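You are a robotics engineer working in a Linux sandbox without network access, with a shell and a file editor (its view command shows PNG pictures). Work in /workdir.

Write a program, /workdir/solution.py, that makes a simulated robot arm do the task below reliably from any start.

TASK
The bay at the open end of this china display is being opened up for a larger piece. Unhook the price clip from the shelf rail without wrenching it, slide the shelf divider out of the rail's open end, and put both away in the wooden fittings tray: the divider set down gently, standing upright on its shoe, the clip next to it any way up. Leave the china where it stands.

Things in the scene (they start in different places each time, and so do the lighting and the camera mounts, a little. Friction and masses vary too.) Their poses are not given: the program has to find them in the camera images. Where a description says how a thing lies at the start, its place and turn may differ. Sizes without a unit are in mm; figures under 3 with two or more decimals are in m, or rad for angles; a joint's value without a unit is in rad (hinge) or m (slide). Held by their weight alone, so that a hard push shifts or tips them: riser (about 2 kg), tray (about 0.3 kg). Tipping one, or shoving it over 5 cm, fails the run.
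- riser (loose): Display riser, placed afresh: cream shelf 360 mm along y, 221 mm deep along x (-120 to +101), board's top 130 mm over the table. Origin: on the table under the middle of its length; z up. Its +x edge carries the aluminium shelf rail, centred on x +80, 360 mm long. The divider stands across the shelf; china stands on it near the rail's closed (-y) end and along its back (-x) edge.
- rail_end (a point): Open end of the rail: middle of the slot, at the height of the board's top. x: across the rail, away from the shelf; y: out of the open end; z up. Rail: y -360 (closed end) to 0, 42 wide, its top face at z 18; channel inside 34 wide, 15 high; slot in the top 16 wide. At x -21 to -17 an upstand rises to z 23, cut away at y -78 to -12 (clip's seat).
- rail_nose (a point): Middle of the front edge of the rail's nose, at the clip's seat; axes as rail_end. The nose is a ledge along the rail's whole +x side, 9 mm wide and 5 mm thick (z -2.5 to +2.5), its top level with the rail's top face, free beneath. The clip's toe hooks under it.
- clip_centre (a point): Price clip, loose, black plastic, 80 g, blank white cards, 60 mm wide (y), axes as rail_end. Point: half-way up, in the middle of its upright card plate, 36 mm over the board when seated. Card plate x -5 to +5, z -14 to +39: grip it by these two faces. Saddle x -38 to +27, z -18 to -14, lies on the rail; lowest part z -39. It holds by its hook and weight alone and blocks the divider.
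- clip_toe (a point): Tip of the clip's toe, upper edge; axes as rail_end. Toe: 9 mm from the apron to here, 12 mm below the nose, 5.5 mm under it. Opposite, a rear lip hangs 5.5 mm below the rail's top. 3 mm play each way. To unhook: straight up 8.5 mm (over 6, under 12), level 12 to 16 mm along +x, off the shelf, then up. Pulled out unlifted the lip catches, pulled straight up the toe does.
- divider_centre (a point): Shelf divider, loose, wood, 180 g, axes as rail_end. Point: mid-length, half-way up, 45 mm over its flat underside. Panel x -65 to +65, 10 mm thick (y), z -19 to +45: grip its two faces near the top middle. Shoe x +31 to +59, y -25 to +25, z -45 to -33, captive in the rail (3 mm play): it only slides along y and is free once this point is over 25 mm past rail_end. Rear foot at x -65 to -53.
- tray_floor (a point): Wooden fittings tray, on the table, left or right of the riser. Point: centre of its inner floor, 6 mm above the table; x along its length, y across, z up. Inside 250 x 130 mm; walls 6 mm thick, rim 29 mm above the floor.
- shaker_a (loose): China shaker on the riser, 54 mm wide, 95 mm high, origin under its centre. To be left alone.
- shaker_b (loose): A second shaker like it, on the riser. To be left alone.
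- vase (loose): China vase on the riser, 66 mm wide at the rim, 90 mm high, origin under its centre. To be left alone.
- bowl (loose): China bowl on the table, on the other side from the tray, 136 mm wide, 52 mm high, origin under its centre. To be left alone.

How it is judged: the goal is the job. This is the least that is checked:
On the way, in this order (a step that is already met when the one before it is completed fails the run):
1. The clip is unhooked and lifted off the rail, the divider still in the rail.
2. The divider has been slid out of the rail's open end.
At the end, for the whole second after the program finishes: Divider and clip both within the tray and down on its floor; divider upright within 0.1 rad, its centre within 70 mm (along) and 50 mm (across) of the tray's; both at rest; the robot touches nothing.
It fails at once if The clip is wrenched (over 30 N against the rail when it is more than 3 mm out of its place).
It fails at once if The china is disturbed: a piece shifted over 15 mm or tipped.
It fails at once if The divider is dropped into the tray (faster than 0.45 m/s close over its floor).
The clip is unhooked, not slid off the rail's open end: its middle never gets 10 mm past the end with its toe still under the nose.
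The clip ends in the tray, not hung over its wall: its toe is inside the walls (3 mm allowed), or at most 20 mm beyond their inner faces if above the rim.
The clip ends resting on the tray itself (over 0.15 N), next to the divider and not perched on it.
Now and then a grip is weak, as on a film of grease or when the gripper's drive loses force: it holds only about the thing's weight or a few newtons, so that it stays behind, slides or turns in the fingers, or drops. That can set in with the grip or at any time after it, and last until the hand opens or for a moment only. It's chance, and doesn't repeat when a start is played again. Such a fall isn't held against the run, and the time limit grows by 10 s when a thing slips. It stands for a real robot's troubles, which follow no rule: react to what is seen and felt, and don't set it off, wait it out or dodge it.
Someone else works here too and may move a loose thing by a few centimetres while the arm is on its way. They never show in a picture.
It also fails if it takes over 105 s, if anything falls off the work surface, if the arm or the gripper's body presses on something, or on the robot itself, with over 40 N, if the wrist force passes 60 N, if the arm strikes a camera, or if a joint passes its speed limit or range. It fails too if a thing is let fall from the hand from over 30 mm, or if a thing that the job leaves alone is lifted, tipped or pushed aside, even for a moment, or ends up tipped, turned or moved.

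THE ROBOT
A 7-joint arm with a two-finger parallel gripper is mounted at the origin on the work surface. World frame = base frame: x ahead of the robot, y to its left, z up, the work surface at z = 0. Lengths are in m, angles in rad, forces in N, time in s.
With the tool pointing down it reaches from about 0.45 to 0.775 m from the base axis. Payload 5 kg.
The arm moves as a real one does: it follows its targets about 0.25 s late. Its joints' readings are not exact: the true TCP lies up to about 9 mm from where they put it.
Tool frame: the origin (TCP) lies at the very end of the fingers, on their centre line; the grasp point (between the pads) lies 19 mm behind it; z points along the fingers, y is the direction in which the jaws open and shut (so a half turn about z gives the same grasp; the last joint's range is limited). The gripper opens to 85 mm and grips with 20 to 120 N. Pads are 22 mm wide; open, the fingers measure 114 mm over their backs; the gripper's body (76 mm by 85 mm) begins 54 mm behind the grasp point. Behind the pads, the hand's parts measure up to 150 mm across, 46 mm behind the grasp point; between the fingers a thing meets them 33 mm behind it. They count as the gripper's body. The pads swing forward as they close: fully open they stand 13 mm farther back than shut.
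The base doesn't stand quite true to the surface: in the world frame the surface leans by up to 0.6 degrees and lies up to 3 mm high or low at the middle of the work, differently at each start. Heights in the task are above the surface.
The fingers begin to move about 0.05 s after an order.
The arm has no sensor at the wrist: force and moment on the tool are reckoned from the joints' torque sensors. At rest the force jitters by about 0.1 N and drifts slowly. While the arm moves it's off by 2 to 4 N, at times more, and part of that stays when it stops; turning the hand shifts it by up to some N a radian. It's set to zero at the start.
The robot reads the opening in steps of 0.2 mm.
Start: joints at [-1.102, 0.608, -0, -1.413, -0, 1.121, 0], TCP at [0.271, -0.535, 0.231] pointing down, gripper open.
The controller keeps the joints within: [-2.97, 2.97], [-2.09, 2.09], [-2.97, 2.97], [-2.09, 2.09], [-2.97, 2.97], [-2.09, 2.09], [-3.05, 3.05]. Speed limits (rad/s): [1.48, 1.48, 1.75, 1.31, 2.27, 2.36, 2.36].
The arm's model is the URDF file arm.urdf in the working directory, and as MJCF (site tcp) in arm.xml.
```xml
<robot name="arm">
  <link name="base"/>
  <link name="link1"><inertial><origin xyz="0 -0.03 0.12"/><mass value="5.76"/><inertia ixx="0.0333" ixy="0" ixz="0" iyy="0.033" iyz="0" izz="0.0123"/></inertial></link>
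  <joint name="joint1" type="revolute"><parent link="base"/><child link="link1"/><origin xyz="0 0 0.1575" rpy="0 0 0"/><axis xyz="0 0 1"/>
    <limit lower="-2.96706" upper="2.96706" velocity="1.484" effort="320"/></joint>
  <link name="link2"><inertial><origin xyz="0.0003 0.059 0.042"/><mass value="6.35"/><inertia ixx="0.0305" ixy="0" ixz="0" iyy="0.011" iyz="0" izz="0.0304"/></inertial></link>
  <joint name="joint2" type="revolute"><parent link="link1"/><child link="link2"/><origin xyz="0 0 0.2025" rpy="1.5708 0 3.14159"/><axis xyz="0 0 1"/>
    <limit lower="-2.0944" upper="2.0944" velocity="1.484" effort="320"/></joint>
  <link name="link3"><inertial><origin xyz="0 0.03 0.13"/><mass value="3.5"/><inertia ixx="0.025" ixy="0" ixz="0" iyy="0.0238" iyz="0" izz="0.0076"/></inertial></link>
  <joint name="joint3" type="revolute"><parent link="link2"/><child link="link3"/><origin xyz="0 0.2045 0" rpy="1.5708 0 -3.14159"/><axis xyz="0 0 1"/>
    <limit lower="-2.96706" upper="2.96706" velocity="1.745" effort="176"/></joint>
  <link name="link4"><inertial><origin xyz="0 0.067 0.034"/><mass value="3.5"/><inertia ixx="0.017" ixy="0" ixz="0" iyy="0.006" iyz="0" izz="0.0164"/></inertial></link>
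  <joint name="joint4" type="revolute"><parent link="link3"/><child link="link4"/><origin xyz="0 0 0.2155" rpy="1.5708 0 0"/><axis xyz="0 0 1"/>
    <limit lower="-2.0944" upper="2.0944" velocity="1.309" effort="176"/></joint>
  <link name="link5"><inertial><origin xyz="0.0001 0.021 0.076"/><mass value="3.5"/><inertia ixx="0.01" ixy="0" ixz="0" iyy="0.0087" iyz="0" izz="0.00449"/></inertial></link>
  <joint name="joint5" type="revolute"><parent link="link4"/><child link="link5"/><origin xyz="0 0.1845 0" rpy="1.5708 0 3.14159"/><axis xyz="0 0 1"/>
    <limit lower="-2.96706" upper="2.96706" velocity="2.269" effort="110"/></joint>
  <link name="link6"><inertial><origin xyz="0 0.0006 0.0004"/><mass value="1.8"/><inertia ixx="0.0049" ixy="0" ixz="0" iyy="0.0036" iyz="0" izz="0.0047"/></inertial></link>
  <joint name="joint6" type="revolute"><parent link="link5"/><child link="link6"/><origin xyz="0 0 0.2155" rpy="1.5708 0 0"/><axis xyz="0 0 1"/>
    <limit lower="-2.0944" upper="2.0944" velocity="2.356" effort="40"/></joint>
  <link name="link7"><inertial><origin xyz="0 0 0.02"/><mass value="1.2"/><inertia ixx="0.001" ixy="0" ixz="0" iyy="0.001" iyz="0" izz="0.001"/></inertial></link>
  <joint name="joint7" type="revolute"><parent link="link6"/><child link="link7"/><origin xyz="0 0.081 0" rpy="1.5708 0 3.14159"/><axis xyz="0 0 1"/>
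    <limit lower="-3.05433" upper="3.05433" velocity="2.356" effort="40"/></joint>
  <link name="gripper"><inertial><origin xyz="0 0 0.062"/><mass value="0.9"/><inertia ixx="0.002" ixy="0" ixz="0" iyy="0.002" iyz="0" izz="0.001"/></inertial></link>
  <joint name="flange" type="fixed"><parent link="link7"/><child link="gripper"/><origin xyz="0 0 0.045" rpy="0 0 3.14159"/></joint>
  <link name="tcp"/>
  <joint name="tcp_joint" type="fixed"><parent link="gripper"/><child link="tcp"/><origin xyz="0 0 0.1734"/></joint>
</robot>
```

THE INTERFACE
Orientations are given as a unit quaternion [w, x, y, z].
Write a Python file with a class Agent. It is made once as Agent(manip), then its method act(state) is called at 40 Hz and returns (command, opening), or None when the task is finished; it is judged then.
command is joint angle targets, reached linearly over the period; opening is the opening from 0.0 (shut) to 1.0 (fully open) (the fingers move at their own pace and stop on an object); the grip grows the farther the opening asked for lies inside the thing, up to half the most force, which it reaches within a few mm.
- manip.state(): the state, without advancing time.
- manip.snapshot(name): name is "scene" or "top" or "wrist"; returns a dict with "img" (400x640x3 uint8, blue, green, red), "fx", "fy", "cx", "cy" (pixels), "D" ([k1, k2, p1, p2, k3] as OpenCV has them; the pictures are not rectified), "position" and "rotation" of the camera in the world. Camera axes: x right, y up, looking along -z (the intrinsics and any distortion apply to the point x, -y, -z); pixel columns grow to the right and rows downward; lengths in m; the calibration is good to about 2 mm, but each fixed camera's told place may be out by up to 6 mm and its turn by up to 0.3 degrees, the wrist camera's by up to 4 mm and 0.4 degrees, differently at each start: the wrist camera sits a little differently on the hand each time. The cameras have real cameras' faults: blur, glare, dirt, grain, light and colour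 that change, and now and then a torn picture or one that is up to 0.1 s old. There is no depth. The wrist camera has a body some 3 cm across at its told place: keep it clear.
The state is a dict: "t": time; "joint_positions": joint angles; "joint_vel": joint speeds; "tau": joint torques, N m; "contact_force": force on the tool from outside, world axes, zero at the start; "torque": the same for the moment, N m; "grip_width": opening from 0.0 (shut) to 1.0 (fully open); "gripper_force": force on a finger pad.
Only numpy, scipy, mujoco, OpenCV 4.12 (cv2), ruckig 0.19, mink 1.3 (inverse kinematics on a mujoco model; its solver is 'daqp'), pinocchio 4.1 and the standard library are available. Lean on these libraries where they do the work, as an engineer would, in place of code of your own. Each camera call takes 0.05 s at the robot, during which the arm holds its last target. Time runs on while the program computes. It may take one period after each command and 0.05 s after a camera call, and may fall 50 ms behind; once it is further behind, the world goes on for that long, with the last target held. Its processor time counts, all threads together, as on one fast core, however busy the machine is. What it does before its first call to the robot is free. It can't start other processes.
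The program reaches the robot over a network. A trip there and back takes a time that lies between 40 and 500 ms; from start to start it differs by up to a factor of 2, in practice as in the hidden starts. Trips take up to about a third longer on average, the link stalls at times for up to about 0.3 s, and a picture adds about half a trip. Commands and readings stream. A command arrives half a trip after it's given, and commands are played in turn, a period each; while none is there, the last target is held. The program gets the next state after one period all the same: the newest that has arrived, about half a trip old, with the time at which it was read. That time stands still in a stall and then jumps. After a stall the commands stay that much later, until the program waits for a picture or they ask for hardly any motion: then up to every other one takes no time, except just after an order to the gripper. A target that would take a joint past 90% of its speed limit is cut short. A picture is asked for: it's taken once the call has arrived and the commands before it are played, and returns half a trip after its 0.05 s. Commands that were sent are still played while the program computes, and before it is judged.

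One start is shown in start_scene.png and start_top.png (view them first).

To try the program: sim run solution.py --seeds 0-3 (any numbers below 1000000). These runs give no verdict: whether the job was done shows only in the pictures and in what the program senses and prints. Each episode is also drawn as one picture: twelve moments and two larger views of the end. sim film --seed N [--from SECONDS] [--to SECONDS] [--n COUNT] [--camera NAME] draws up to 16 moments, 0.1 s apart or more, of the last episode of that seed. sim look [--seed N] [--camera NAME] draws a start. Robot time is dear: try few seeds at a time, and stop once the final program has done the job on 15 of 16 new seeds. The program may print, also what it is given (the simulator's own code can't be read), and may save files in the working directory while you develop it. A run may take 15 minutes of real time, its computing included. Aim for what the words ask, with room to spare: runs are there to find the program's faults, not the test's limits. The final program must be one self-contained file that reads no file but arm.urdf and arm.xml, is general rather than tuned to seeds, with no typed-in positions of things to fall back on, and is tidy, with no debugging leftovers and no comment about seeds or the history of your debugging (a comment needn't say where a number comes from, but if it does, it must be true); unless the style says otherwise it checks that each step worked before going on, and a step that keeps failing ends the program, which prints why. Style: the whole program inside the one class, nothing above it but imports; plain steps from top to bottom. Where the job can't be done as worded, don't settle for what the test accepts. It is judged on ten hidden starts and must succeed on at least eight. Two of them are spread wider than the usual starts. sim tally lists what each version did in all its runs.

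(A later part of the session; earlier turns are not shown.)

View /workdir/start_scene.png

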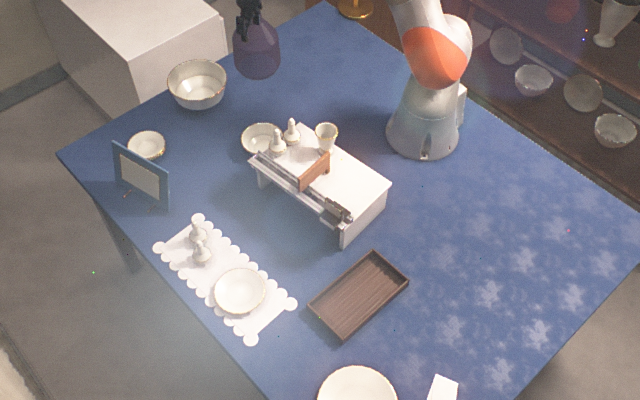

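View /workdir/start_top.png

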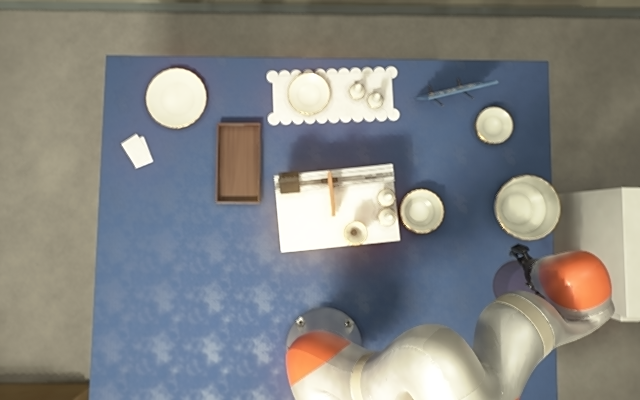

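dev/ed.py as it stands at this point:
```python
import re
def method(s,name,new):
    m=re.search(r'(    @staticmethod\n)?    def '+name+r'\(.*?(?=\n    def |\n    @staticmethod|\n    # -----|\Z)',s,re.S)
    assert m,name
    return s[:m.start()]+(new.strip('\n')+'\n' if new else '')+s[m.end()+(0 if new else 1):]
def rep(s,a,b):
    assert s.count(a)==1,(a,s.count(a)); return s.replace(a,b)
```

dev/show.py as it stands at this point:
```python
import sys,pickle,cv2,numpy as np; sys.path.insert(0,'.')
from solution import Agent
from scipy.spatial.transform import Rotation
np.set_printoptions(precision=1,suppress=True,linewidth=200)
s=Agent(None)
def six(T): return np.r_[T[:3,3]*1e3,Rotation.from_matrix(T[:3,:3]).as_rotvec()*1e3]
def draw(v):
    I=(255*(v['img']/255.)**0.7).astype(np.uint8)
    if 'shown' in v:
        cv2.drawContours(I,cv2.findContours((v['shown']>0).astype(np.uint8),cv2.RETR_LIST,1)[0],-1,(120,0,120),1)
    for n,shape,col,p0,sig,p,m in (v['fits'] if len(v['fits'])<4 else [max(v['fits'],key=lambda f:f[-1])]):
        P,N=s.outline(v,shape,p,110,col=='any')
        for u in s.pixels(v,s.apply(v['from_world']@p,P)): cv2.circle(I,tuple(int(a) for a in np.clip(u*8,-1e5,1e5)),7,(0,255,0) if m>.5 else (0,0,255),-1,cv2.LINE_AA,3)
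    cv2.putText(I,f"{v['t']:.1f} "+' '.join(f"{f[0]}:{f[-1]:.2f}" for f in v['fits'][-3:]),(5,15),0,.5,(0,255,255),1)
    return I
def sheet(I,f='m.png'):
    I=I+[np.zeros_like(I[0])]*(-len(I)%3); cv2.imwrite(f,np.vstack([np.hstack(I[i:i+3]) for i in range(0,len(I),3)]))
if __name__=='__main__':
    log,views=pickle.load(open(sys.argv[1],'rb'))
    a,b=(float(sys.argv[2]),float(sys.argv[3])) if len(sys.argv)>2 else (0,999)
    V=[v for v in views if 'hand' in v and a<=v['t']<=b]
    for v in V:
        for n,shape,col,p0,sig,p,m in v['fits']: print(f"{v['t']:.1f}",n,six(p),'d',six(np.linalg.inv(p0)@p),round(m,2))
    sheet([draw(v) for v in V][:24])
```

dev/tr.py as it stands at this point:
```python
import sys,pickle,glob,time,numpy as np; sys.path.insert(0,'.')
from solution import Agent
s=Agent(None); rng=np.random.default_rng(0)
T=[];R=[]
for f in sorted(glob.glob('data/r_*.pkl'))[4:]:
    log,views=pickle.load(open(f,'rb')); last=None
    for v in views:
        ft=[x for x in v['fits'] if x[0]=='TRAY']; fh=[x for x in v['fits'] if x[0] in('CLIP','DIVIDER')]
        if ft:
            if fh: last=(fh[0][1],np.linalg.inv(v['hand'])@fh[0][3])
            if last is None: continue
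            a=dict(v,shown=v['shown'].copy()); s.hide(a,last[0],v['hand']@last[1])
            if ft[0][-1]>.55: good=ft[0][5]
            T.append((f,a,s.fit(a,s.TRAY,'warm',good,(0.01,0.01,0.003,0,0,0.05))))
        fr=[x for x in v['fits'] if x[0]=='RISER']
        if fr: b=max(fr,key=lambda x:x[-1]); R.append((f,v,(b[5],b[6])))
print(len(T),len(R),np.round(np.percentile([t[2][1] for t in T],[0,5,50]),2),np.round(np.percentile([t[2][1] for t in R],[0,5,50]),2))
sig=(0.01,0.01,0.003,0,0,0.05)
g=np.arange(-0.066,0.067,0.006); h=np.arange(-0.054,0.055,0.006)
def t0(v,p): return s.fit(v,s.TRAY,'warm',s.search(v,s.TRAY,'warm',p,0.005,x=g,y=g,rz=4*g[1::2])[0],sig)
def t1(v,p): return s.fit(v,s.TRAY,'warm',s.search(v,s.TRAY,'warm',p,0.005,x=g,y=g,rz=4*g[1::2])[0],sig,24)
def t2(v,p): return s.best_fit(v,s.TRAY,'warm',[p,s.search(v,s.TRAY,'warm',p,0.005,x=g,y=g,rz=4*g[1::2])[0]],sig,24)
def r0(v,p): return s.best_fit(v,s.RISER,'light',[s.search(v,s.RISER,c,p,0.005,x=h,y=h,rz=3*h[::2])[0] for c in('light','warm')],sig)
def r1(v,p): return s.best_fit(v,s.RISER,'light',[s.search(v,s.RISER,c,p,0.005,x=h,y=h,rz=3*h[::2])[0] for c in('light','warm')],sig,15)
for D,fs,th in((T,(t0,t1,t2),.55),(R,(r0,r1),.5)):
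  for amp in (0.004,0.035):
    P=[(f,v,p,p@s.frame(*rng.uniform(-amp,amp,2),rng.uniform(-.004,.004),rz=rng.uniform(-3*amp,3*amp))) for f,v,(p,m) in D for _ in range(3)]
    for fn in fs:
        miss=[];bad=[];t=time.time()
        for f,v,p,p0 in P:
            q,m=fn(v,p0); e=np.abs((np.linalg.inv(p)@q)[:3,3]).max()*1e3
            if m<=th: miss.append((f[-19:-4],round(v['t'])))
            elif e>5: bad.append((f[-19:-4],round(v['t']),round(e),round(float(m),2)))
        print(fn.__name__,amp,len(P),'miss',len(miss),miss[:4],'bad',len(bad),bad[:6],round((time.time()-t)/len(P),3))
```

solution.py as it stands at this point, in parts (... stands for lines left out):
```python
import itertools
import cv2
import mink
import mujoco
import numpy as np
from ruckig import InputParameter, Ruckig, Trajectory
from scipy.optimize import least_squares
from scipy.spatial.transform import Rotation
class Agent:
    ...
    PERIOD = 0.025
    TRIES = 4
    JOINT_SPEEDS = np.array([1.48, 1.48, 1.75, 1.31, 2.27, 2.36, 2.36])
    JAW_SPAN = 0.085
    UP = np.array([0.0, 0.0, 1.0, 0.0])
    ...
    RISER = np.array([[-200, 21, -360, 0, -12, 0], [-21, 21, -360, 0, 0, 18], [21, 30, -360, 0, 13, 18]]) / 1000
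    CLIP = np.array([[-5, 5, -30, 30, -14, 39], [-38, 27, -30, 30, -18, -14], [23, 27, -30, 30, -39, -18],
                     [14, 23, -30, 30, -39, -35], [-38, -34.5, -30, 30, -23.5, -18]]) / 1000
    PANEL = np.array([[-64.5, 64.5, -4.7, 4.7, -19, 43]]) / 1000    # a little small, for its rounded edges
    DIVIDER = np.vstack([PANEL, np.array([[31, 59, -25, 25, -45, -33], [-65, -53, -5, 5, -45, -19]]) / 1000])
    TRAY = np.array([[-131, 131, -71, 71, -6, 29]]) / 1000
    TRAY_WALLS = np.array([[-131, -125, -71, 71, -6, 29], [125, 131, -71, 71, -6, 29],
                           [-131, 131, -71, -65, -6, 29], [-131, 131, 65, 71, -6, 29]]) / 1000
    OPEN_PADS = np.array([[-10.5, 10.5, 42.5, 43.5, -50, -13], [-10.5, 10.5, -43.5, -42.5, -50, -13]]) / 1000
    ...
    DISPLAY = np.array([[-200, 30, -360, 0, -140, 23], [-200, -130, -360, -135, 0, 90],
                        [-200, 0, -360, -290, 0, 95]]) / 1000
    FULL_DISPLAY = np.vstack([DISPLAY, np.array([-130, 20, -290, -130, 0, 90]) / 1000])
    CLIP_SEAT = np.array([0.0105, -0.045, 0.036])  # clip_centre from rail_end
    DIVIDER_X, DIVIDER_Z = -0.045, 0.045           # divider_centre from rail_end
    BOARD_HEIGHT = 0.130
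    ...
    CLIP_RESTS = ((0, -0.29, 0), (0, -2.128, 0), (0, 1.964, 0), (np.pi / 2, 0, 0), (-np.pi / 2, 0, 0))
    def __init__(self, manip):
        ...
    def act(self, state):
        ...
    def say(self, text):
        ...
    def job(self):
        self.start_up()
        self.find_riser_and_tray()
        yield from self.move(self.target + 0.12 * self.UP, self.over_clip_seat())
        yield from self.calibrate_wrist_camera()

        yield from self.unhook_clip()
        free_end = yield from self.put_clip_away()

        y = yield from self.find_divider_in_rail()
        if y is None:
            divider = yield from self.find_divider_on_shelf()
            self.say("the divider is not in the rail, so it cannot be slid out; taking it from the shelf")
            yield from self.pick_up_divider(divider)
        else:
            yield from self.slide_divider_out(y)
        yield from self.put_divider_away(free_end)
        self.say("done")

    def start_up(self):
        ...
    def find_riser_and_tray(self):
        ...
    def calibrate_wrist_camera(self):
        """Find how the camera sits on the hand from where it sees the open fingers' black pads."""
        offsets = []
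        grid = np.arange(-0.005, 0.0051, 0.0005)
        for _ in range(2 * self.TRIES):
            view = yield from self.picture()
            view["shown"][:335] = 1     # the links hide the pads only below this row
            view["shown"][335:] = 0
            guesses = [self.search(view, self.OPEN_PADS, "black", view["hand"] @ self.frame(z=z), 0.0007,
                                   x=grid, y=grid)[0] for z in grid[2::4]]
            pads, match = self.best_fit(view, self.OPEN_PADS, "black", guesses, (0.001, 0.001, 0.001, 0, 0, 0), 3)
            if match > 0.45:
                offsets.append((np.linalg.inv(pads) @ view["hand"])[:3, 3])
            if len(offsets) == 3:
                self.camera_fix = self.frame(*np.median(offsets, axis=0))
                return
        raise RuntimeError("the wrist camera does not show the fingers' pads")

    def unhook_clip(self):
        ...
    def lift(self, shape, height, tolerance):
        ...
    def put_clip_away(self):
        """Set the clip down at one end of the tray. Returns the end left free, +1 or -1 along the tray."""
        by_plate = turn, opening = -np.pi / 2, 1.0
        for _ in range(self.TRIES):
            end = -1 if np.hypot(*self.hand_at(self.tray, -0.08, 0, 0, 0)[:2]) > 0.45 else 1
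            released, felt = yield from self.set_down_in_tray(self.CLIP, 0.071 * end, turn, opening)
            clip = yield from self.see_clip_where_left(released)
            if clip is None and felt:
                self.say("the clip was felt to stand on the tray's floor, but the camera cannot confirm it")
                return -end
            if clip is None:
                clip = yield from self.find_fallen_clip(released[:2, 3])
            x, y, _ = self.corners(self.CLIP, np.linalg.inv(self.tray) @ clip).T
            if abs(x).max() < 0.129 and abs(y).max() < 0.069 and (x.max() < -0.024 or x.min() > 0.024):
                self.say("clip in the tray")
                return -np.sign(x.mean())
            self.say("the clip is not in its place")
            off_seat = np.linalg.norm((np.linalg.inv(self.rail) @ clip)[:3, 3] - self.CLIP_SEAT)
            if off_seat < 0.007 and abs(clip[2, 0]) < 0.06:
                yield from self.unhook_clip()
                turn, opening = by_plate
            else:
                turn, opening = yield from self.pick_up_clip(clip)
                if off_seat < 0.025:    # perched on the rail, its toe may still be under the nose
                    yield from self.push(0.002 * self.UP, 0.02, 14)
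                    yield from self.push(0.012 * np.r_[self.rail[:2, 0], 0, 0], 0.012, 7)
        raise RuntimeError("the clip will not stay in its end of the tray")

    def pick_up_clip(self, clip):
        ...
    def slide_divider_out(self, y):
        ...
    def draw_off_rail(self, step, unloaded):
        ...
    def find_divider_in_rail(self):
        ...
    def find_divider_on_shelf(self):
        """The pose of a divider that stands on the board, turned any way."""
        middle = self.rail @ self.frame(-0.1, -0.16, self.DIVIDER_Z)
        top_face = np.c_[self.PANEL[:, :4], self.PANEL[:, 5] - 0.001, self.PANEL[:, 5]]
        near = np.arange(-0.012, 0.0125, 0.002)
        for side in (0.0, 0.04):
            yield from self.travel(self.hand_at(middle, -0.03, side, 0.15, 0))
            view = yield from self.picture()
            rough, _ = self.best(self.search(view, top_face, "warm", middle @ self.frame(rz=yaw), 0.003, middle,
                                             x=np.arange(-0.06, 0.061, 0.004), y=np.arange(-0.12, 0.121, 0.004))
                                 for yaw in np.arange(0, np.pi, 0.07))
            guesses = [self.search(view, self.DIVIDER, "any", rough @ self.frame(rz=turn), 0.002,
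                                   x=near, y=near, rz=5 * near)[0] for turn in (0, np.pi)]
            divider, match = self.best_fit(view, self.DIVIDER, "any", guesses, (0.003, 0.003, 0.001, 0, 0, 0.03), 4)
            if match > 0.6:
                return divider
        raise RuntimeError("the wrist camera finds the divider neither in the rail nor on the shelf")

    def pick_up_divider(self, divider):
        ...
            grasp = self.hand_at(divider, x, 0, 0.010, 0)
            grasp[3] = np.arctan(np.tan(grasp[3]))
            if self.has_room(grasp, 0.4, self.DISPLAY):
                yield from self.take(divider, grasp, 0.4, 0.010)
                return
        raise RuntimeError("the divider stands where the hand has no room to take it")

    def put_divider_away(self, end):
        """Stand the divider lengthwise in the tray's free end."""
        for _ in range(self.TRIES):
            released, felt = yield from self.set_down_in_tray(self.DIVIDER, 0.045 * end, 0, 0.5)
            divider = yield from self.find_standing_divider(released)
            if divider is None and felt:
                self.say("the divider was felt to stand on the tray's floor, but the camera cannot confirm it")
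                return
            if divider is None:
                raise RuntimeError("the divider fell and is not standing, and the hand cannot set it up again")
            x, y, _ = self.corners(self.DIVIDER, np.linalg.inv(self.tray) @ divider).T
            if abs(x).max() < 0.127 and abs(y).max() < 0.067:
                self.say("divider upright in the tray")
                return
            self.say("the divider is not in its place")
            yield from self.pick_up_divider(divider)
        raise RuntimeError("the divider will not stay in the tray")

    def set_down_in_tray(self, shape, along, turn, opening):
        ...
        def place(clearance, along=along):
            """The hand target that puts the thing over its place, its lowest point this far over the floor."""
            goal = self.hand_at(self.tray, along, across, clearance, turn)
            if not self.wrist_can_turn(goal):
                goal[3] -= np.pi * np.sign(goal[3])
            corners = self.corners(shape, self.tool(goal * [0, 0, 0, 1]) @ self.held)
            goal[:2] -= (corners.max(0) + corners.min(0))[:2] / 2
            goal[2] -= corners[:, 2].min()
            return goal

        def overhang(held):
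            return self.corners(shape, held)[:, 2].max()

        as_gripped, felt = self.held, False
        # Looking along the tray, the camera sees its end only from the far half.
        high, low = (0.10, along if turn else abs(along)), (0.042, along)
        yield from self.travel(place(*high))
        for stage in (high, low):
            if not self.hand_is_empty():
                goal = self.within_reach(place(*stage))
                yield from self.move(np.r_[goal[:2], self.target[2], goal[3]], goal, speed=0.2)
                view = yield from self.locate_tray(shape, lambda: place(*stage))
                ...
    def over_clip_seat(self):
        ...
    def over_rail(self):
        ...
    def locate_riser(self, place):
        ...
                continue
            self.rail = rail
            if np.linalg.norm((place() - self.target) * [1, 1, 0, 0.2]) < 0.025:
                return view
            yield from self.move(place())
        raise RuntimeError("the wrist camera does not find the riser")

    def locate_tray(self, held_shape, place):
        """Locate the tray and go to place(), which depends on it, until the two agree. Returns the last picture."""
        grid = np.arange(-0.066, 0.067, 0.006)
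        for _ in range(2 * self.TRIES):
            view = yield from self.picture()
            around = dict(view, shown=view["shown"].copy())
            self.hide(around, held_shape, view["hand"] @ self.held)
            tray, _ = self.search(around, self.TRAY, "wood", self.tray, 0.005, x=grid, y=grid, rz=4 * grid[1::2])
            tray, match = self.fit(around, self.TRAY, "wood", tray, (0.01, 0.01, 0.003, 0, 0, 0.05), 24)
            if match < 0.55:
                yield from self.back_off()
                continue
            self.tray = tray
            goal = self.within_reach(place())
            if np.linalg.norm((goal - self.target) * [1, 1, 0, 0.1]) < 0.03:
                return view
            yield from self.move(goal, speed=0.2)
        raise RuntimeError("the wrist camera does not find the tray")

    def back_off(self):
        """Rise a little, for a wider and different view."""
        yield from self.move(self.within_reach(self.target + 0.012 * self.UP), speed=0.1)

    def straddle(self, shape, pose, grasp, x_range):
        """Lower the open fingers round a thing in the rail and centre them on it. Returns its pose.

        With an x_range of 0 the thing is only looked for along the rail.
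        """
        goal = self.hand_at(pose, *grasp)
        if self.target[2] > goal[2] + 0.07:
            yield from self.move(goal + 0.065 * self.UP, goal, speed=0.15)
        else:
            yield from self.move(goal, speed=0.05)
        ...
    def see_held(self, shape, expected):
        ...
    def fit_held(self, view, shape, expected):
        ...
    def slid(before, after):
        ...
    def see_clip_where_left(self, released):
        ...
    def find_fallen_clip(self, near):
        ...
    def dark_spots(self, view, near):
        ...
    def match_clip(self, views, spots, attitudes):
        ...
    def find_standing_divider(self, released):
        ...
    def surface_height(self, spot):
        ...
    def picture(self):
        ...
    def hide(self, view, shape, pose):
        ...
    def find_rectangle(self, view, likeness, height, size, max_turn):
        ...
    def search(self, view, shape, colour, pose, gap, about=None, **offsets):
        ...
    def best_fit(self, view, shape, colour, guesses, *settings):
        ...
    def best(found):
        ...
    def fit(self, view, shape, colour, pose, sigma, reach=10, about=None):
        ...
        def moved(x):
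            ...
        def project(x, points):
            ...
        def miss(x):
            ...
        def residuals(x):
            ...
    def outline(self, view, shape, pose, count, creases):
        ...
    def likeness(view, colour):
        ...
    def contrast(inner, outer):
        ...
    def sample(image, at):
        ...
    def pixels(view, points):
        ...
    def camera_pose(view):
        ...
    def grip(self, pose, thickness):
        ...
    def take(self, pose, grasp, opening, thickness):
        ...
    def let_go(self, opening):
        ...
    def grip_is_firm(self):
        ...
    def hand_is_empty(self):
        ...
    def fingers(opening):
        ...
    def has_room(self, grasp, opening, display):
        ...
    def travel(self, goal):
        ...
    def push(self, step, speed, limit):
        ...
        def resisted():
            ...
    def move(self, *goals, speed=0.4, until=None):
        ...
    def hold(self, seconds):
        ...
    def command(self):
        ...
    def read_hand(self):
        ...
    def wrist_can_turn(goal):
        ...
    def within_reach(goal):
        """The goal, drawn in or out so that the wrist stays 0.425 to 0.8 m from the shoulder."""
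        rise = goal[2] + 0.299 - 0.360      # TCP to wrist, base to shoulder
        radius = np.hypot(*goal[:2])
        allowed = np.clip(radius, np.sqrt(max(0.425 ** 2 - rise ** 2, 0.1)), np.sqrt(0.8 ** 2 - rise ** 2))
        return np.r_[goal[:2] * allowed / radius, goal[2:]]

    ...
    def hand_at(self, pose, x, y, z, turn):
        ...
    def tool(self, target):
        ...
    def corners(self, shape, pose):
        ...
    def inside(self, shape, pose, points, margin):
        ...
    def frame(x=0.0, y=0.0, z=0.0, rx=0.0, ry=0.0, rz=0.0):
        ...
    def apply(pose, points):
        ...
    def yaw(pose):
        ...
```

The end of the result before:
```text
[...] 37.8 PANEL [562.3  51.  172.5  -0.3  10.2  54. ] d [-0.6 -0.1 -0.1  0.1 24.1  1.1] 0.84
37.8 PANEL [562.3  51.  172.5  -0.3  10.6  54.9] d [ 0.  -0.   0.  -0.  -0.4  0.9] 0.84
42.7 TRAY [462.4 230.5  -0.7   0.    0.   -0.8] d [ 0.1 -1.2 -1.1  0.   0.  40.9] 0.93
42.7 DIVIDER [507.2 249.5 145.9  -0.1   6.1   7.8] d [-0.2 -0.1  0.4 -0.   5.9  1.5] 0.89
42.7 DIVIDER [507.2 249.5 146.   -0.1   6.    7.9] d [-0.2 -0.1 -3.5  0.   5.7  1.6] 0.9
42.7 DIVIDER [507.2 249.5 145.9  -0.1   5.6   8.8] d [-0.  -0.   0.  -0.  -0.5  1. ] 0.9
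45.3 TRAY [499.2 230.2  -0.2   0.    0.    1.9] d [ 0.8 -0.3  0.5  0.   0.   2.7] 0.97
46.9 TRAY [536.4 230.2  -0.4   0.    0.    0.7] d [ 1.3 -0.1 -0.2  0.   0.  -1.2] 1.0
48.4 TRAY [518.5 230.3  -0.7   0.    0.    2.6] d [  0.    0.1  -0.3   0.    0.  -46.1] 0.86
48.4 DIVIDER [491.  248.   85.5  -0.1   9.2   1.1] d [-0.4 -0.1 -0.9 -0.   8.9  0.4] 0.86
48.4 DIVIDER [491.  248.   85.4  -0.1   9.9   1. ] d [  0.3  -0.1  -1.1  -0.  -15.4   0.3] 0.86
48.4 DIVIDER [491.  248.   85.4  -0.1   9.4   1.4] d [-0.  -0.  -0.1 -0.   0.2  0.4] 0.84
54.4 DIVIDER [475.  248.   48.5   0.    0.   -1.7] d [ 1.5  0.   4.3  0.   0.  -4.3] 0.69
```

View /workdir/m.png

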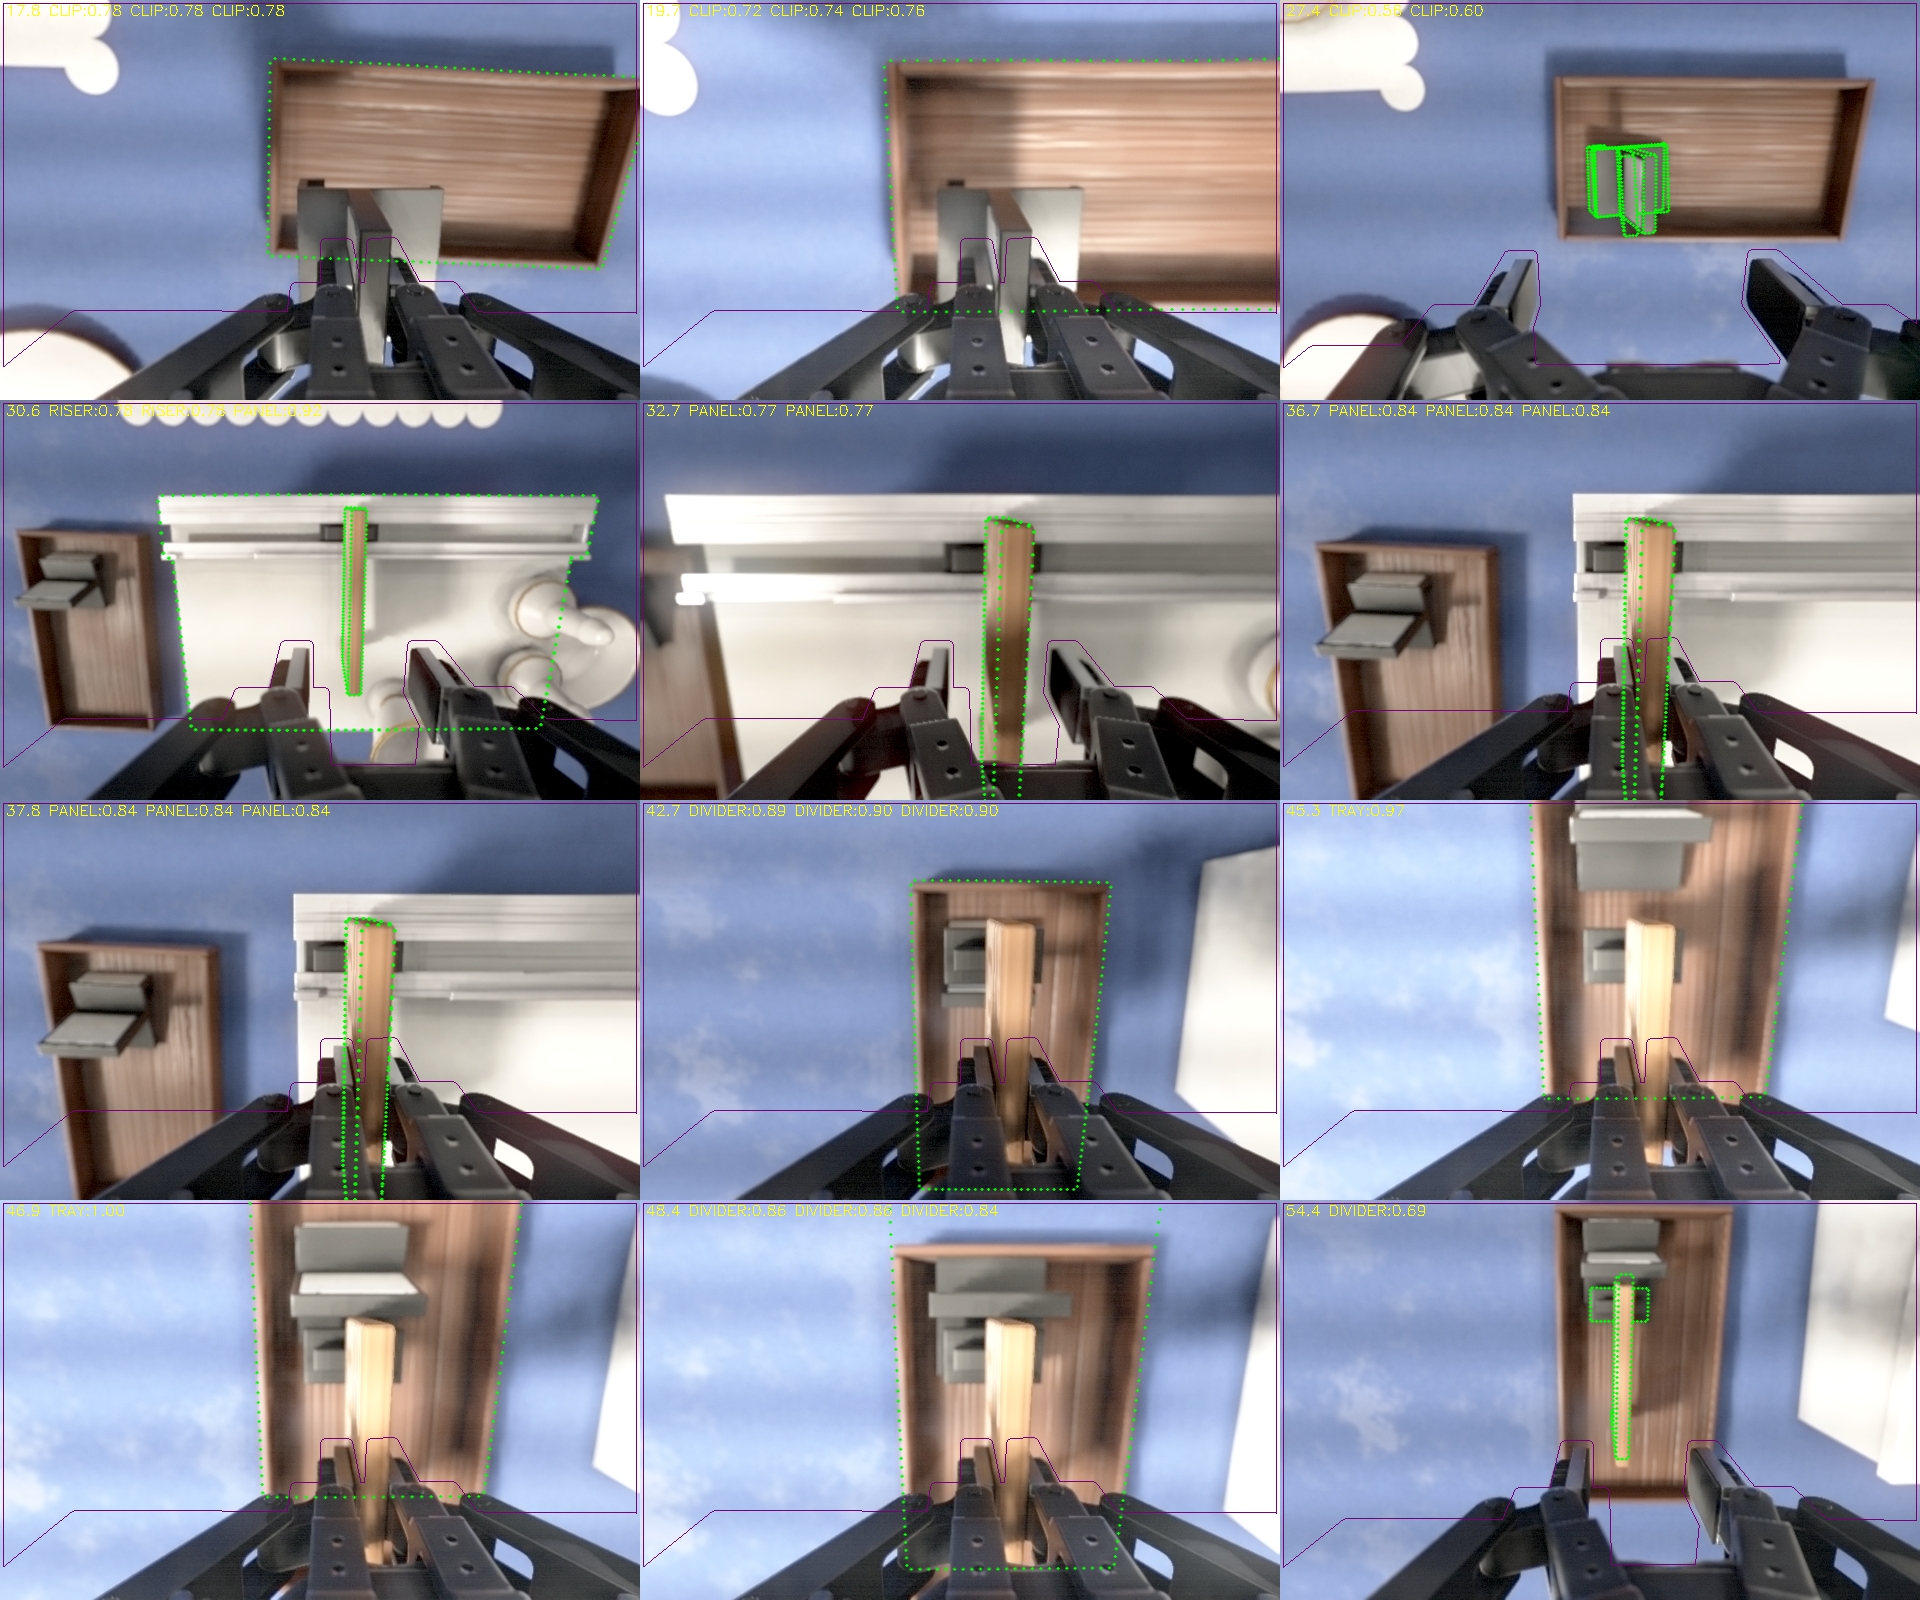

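```bash
cd /workdir; python3 - <<'E'
import sys; sys.path.insert(0,'dev')
from ed import *
s=open('solution.py').read()
s=method(s,'locate_tray','''
    def locate_tray(self, held_shape, place):
        """Locate the tray and go to place(), which depends on it, until the two agree. Returns the last picture."""
        for _ in range(2 * self.TRIES):
            view = yield from self.picture()
            around = dict(view, shown=view["shown"].copy())
            self.hide(around, held_shape, view["hand"] @ self.held)
            if not self.see_tray(around):
                yield from self.back_off()
            elif np.linalg.norm((place() - self.target) * [1, 1, 0, 0.1]) < 0.03:
                return view
            else:
                yield from self.move(place(), speed=0.2)
        raise RuntimeError("the wrist camera does not find the tray")

    def see_tray(self, view):
        """Bring the tray's pose up to date. False if the picture does not show it."""
        grid = np.arange(-0.066, 0.067, 0.006)
        guesses = [self.search(view, self.TRAY, "wood", self.tray, 0.005, x=along, y=grid, rz=4 * grid[1::2])[0]
                   for along in ([0.0], grid)]
        stayed, moved = (self.fit(view, self.TRAY, "wood", guess, (0.01, 0.01, 0.003, 0, 0, 0.05), 24)
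                         for guess in guesses)
        # Both its ends may be out of sight, so it counts as moved lengthwise only if that fits clearly better.
        tray, match = moved if moved[1] > stayed[1] + 0.06 else stayed
        if match > 0.55:
            self.tray = tray
        return match > 0.55
''')
s=rep(s,'''            goal[2] -= corners[:, 2].min()
            return goal
''','''            goal[2] -= corners[:, 2].min()
            return self.within_reach(goal)
''')
s=rep(s,"goal = self.within_reach(place(*stage))","goal = place(*stage)")
s=rep(s,"stays 0.425 to 0.8 m","stays 0.42 to 0.8 m"); s=rep(s,"max(0.425 ** 2","max(0.42 ** 2")
s=rep(s,'''        free_end = yield from self.put_clip_away()''','''        clip_xs = yield from self.put_clip_away()''')
s=rep(s,"self.put_divider_away(free_end)","self.put_divider_away(clip_xs)")
s=rep(s,'''Returns the end left free, +1 or -1 along the tray."""''','''Returns where its corners lie along the tray."""''')
s=rep(s,'''                return -end
''','''                return self.corners(self.CLIP, np.linalg.inv(self.tray) @ released)[:, 0]
''')
s=rep(s,"return -np.sign(x.mean())","return x")
s=rep(s,'''    def put_divider_away(self, end):
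        """Stand the divider lengthwise in the tray's free end."""
''','''    def put_divider_away(self, clip_xs):
        """Stand the divider lengthwise in the end of the tray that the clip leaves free."""
        end = -np.sign(clip_xs.mean())
''')
s=rep(s,'''            if abs(x).max() < 0.127 and abs(y).max() < 0.067:
''','''            gap = (end * x).min() - (end * clip_xs).max()
            if abs(x).max() < 0.127 and abs(y).max() < 0.067 and gap > -0.004:
''')
s=rep(s,'''            view = yield from self.picture()
            settled =''','''            view = yield from self.picture()
            self.see_tray(view)
            settled =''')
s=rep(s,'''            view = yield from self.picture()
            divider, _ = self.search(view, self.DIVIDER, "any", guess, 0.002,''','''            view = yield from self.picture()
            self.see_tray(view)
            divider, _ = self.search(view, self.DIVIDER, "any", guess, 0.002,''')
open('solution.py','w').write(s)
E
cat > dev/tr3.py <<'E'
import sys,pickle,glob,time,numpy as np; sys.path.insert(0,'.')
from solution import Agent
s=Agent(None); rng=np.random.default_rng(0); sig=(0.01,0.01,0.003,0,0,0.05)
for f in sorted(glob.glob('data/r_*.pkl'))[4:]:
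    log,views=pickle.load(open(f,'rb')); last=None; good=None; out=[]
    for v in views:
        ft=[x for x in v['fits'] if x[0]=='TRAY']; fh=[x for x in v['fits'] if x[0] in('CLIP','DIVIDER')]
        if ft:
            if fh: last=(fh[0][1],np.linalg.inv(v['hand'])@fh[0][3])
            if last is None: continue
            a=dict(v,shown=v['shown'].copy()); s.hide(a,last[0],v['hand']@last[1])
            if ft[0][-1]>.55 and not ('4395_4192' in f and v['t']>44): good=ft[0][5]
        elif good is not None and fh and fh[0][3][2,3]<0.07 and np.linalg.norm(fh[0][3][:2,3]-good[:2,3])<.1 and v['hand'][2,3]>.17: a=v
        else: continue
        p=s.fit(a,s.TRAY,'wood',good,sig,24)[0]; e=[]
        for amp in (0.002,0.012,0.012,0.03,0.03):
            s.tray=p@s.frame(*rng.choice([-1,1],2)*amp*rng.uniform(.7,1,2),rz=rng.uniform(-3*amp,3*amp)); ok=s.see_tray(a)
            e.append(abs((np.linalg.inv(p)@s.tray)[:3,3]).max()*1e3 if ok else 999)
        out.append(f"{v['t']:.0f}{'' if ft else 'v'}:"+('ok' if max(e)<3.5 else str(np.round(e).astype(int)))+('' if ft else f'({np.linalg.norm((p-good)[:3,3])*1e3:.0f})'))
    print(f[-19:-4],' '.join(out))
E
python3 dev/tr3.py
```

```text
1799218692_4073 
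1799219153_4342 
1799219301_4048 18:ok 20:ok 28v:ok(2) 46:ok 48:ok 55v:ok(1)
1799219308_4073 20:ok 21:ok 28v:ok(1) 48:ok 49:ok 56v:ok(2)
1799219317_4068 19:ok 20:ok 26v:ok(6) 50:ok 52:ok 59v:ok(4)
1799219873_4453 
1799219947_3858 18:ok 20:ok 27v:ok(1) 42:ok 44:ok 51v:ok(1)
1799219948_4068 19:ok 21:ok 28v:ok(2) 43:ok 45:ok 52v:ok(3)
1799219952_4342 21:ok 23:ok 29v:ok(2) 47:ok 49:ok 56v:ok(2)
1799220027_4180 21:ok 23:ok 29v:ok(1) 47:ok 49:ok 56v:ok(2)
1799220105_4446 19:ok 21:ok 28v:ok(0) 49:ok 51:ok 58v:ok(2)
1799220295_4453 18:ok 20:ok 27v:ok(0) 43:ok 44:ok 52v:ok(2)
1799220464_3858 29:[ 1  9 12 27 27] 31:[ 2 21  9 29 27] 38v:ok(7) 53:ok 55:ok 62v:ok(1)
1799220489_4051 34:[ 0  0  0 27 26] 36:[ 2 11 10 22 13] 43v:ok(2) 60:ok 62:ok 70v:ok(1)
1799220711_3971 
1799221315_4098 21:ok 23:ok 30v:ok(2)
1799222075_3988 21:ok 23:ok 31v:ok(4)
1799222078_4098 21:ok 23:ok 30v:ok(2)
1799222128_4211 21:ok 23:ok 30v:ok(2) 54:ok 56:ok 64v:ok(3)
1799222293_3988 20:ok 22:ok 30v:ok(1) 48:ok 50:[ 0  0  0  0 24] 57v:ok(1)
1799222293_4098 21:ok 23:ok 30v:ok(3) 46:ok 48:ok 54v:ok(1)
1799222726_4024 26:ok 28:ok 35v:ok(2) 51:ok 52:ok 60v:ok(1)
1799222731_4180 27:ok 29:[ 0  0  0 19 19] 36v:ok(1) 54:ok 56:ok 63v:ok(2)
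1799223020_4192 18:ok 20:ok 20:ok 20:ok 21:ok 21:ok 22:ok 22:ok 22:ok
1799224395_4192 18:ok 20:ok 27v:ok(1) 43:ok 45:[ 2 10 11 26 27] 47:[ 2 11 10 13 16] 48:ok 54v:ok(4)
1799224395_4308 19:ok 21:ok 29v:ok(1) 44:ok 46:ok 54v:ok(2)
```

```bash
cd /workdir; cat > dev/tr4.py <<'E'
import sys,pickle,numpy as np; sys.path.insert(0,'.'); sys.path.insert(0,'dev')
from show import *
I=[]
for f,t in (('1799222731_4180',29),('1799222293_3988',50)):
    log,views=pickle.load(open(f'data/r_{f}.pkl','rb'))
    v=[v for v in views if round(v['t'])==t][0]; p=v['fits'][0][5]; fh=v['fits'][1]
    a=dict(v,shown=v['shown'].copy()); s.hide(a,fh[1],fh[3])
    for dx in (-.025,.025,.015):
        got=[]; fit=s.fit
        s.fit=lambda *x:(got.append(fit(*x)),got[-1])[1]
        s.tray=p@s.frame(dx,0.02); s.see_tray(a); s.fit=fit
        print(dx,[(six(np.linalg.inv(p)@q)[:3],round(m,2)) for q,m in got])
        I.append(draw(dict(a,fits=[('a',s.TRAY,'w',p,0,got[1][0],1),('b',s.TRAY,'w',p,0,got[0][0],0)])))
sheet(I)
E
python3 dev/tr4.py
```

View /workdir/m.png

```text
-0.025 [(array([-26.7,   0.1,   0.4]), np.float64(0.52)), (array([-0., -0., -0.]), np.float64(1.0))]
0.025 [(array([18.7,  0. ,  0.1]), np.float64(0.94)), (array([-0., -0., -0.]), np.float64(1.0))]
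0.015 [(array([18.5,  0. , -0.2]), np.float64(0.93)), (array([-0., -0., -0.]), np.float64(1.0))]
-0.025 [(array([-15.6,  -0.2,   0.3]), np.float64(0.75)), (array([-0.1,  0. ,  0.2]), np.float64(0.97))]
0.025 [(array([25. , -0.1,  0.2]), np.float64(0.91)), (array([-0. ,  0. ,  0.2]), np.float64(0.97))]
0.015 [(array([15. , -0.1,  0.2]), np.float64(0.96)), (array([-0.1,  0. ,  0.2]), np.float64(0.98))]
```

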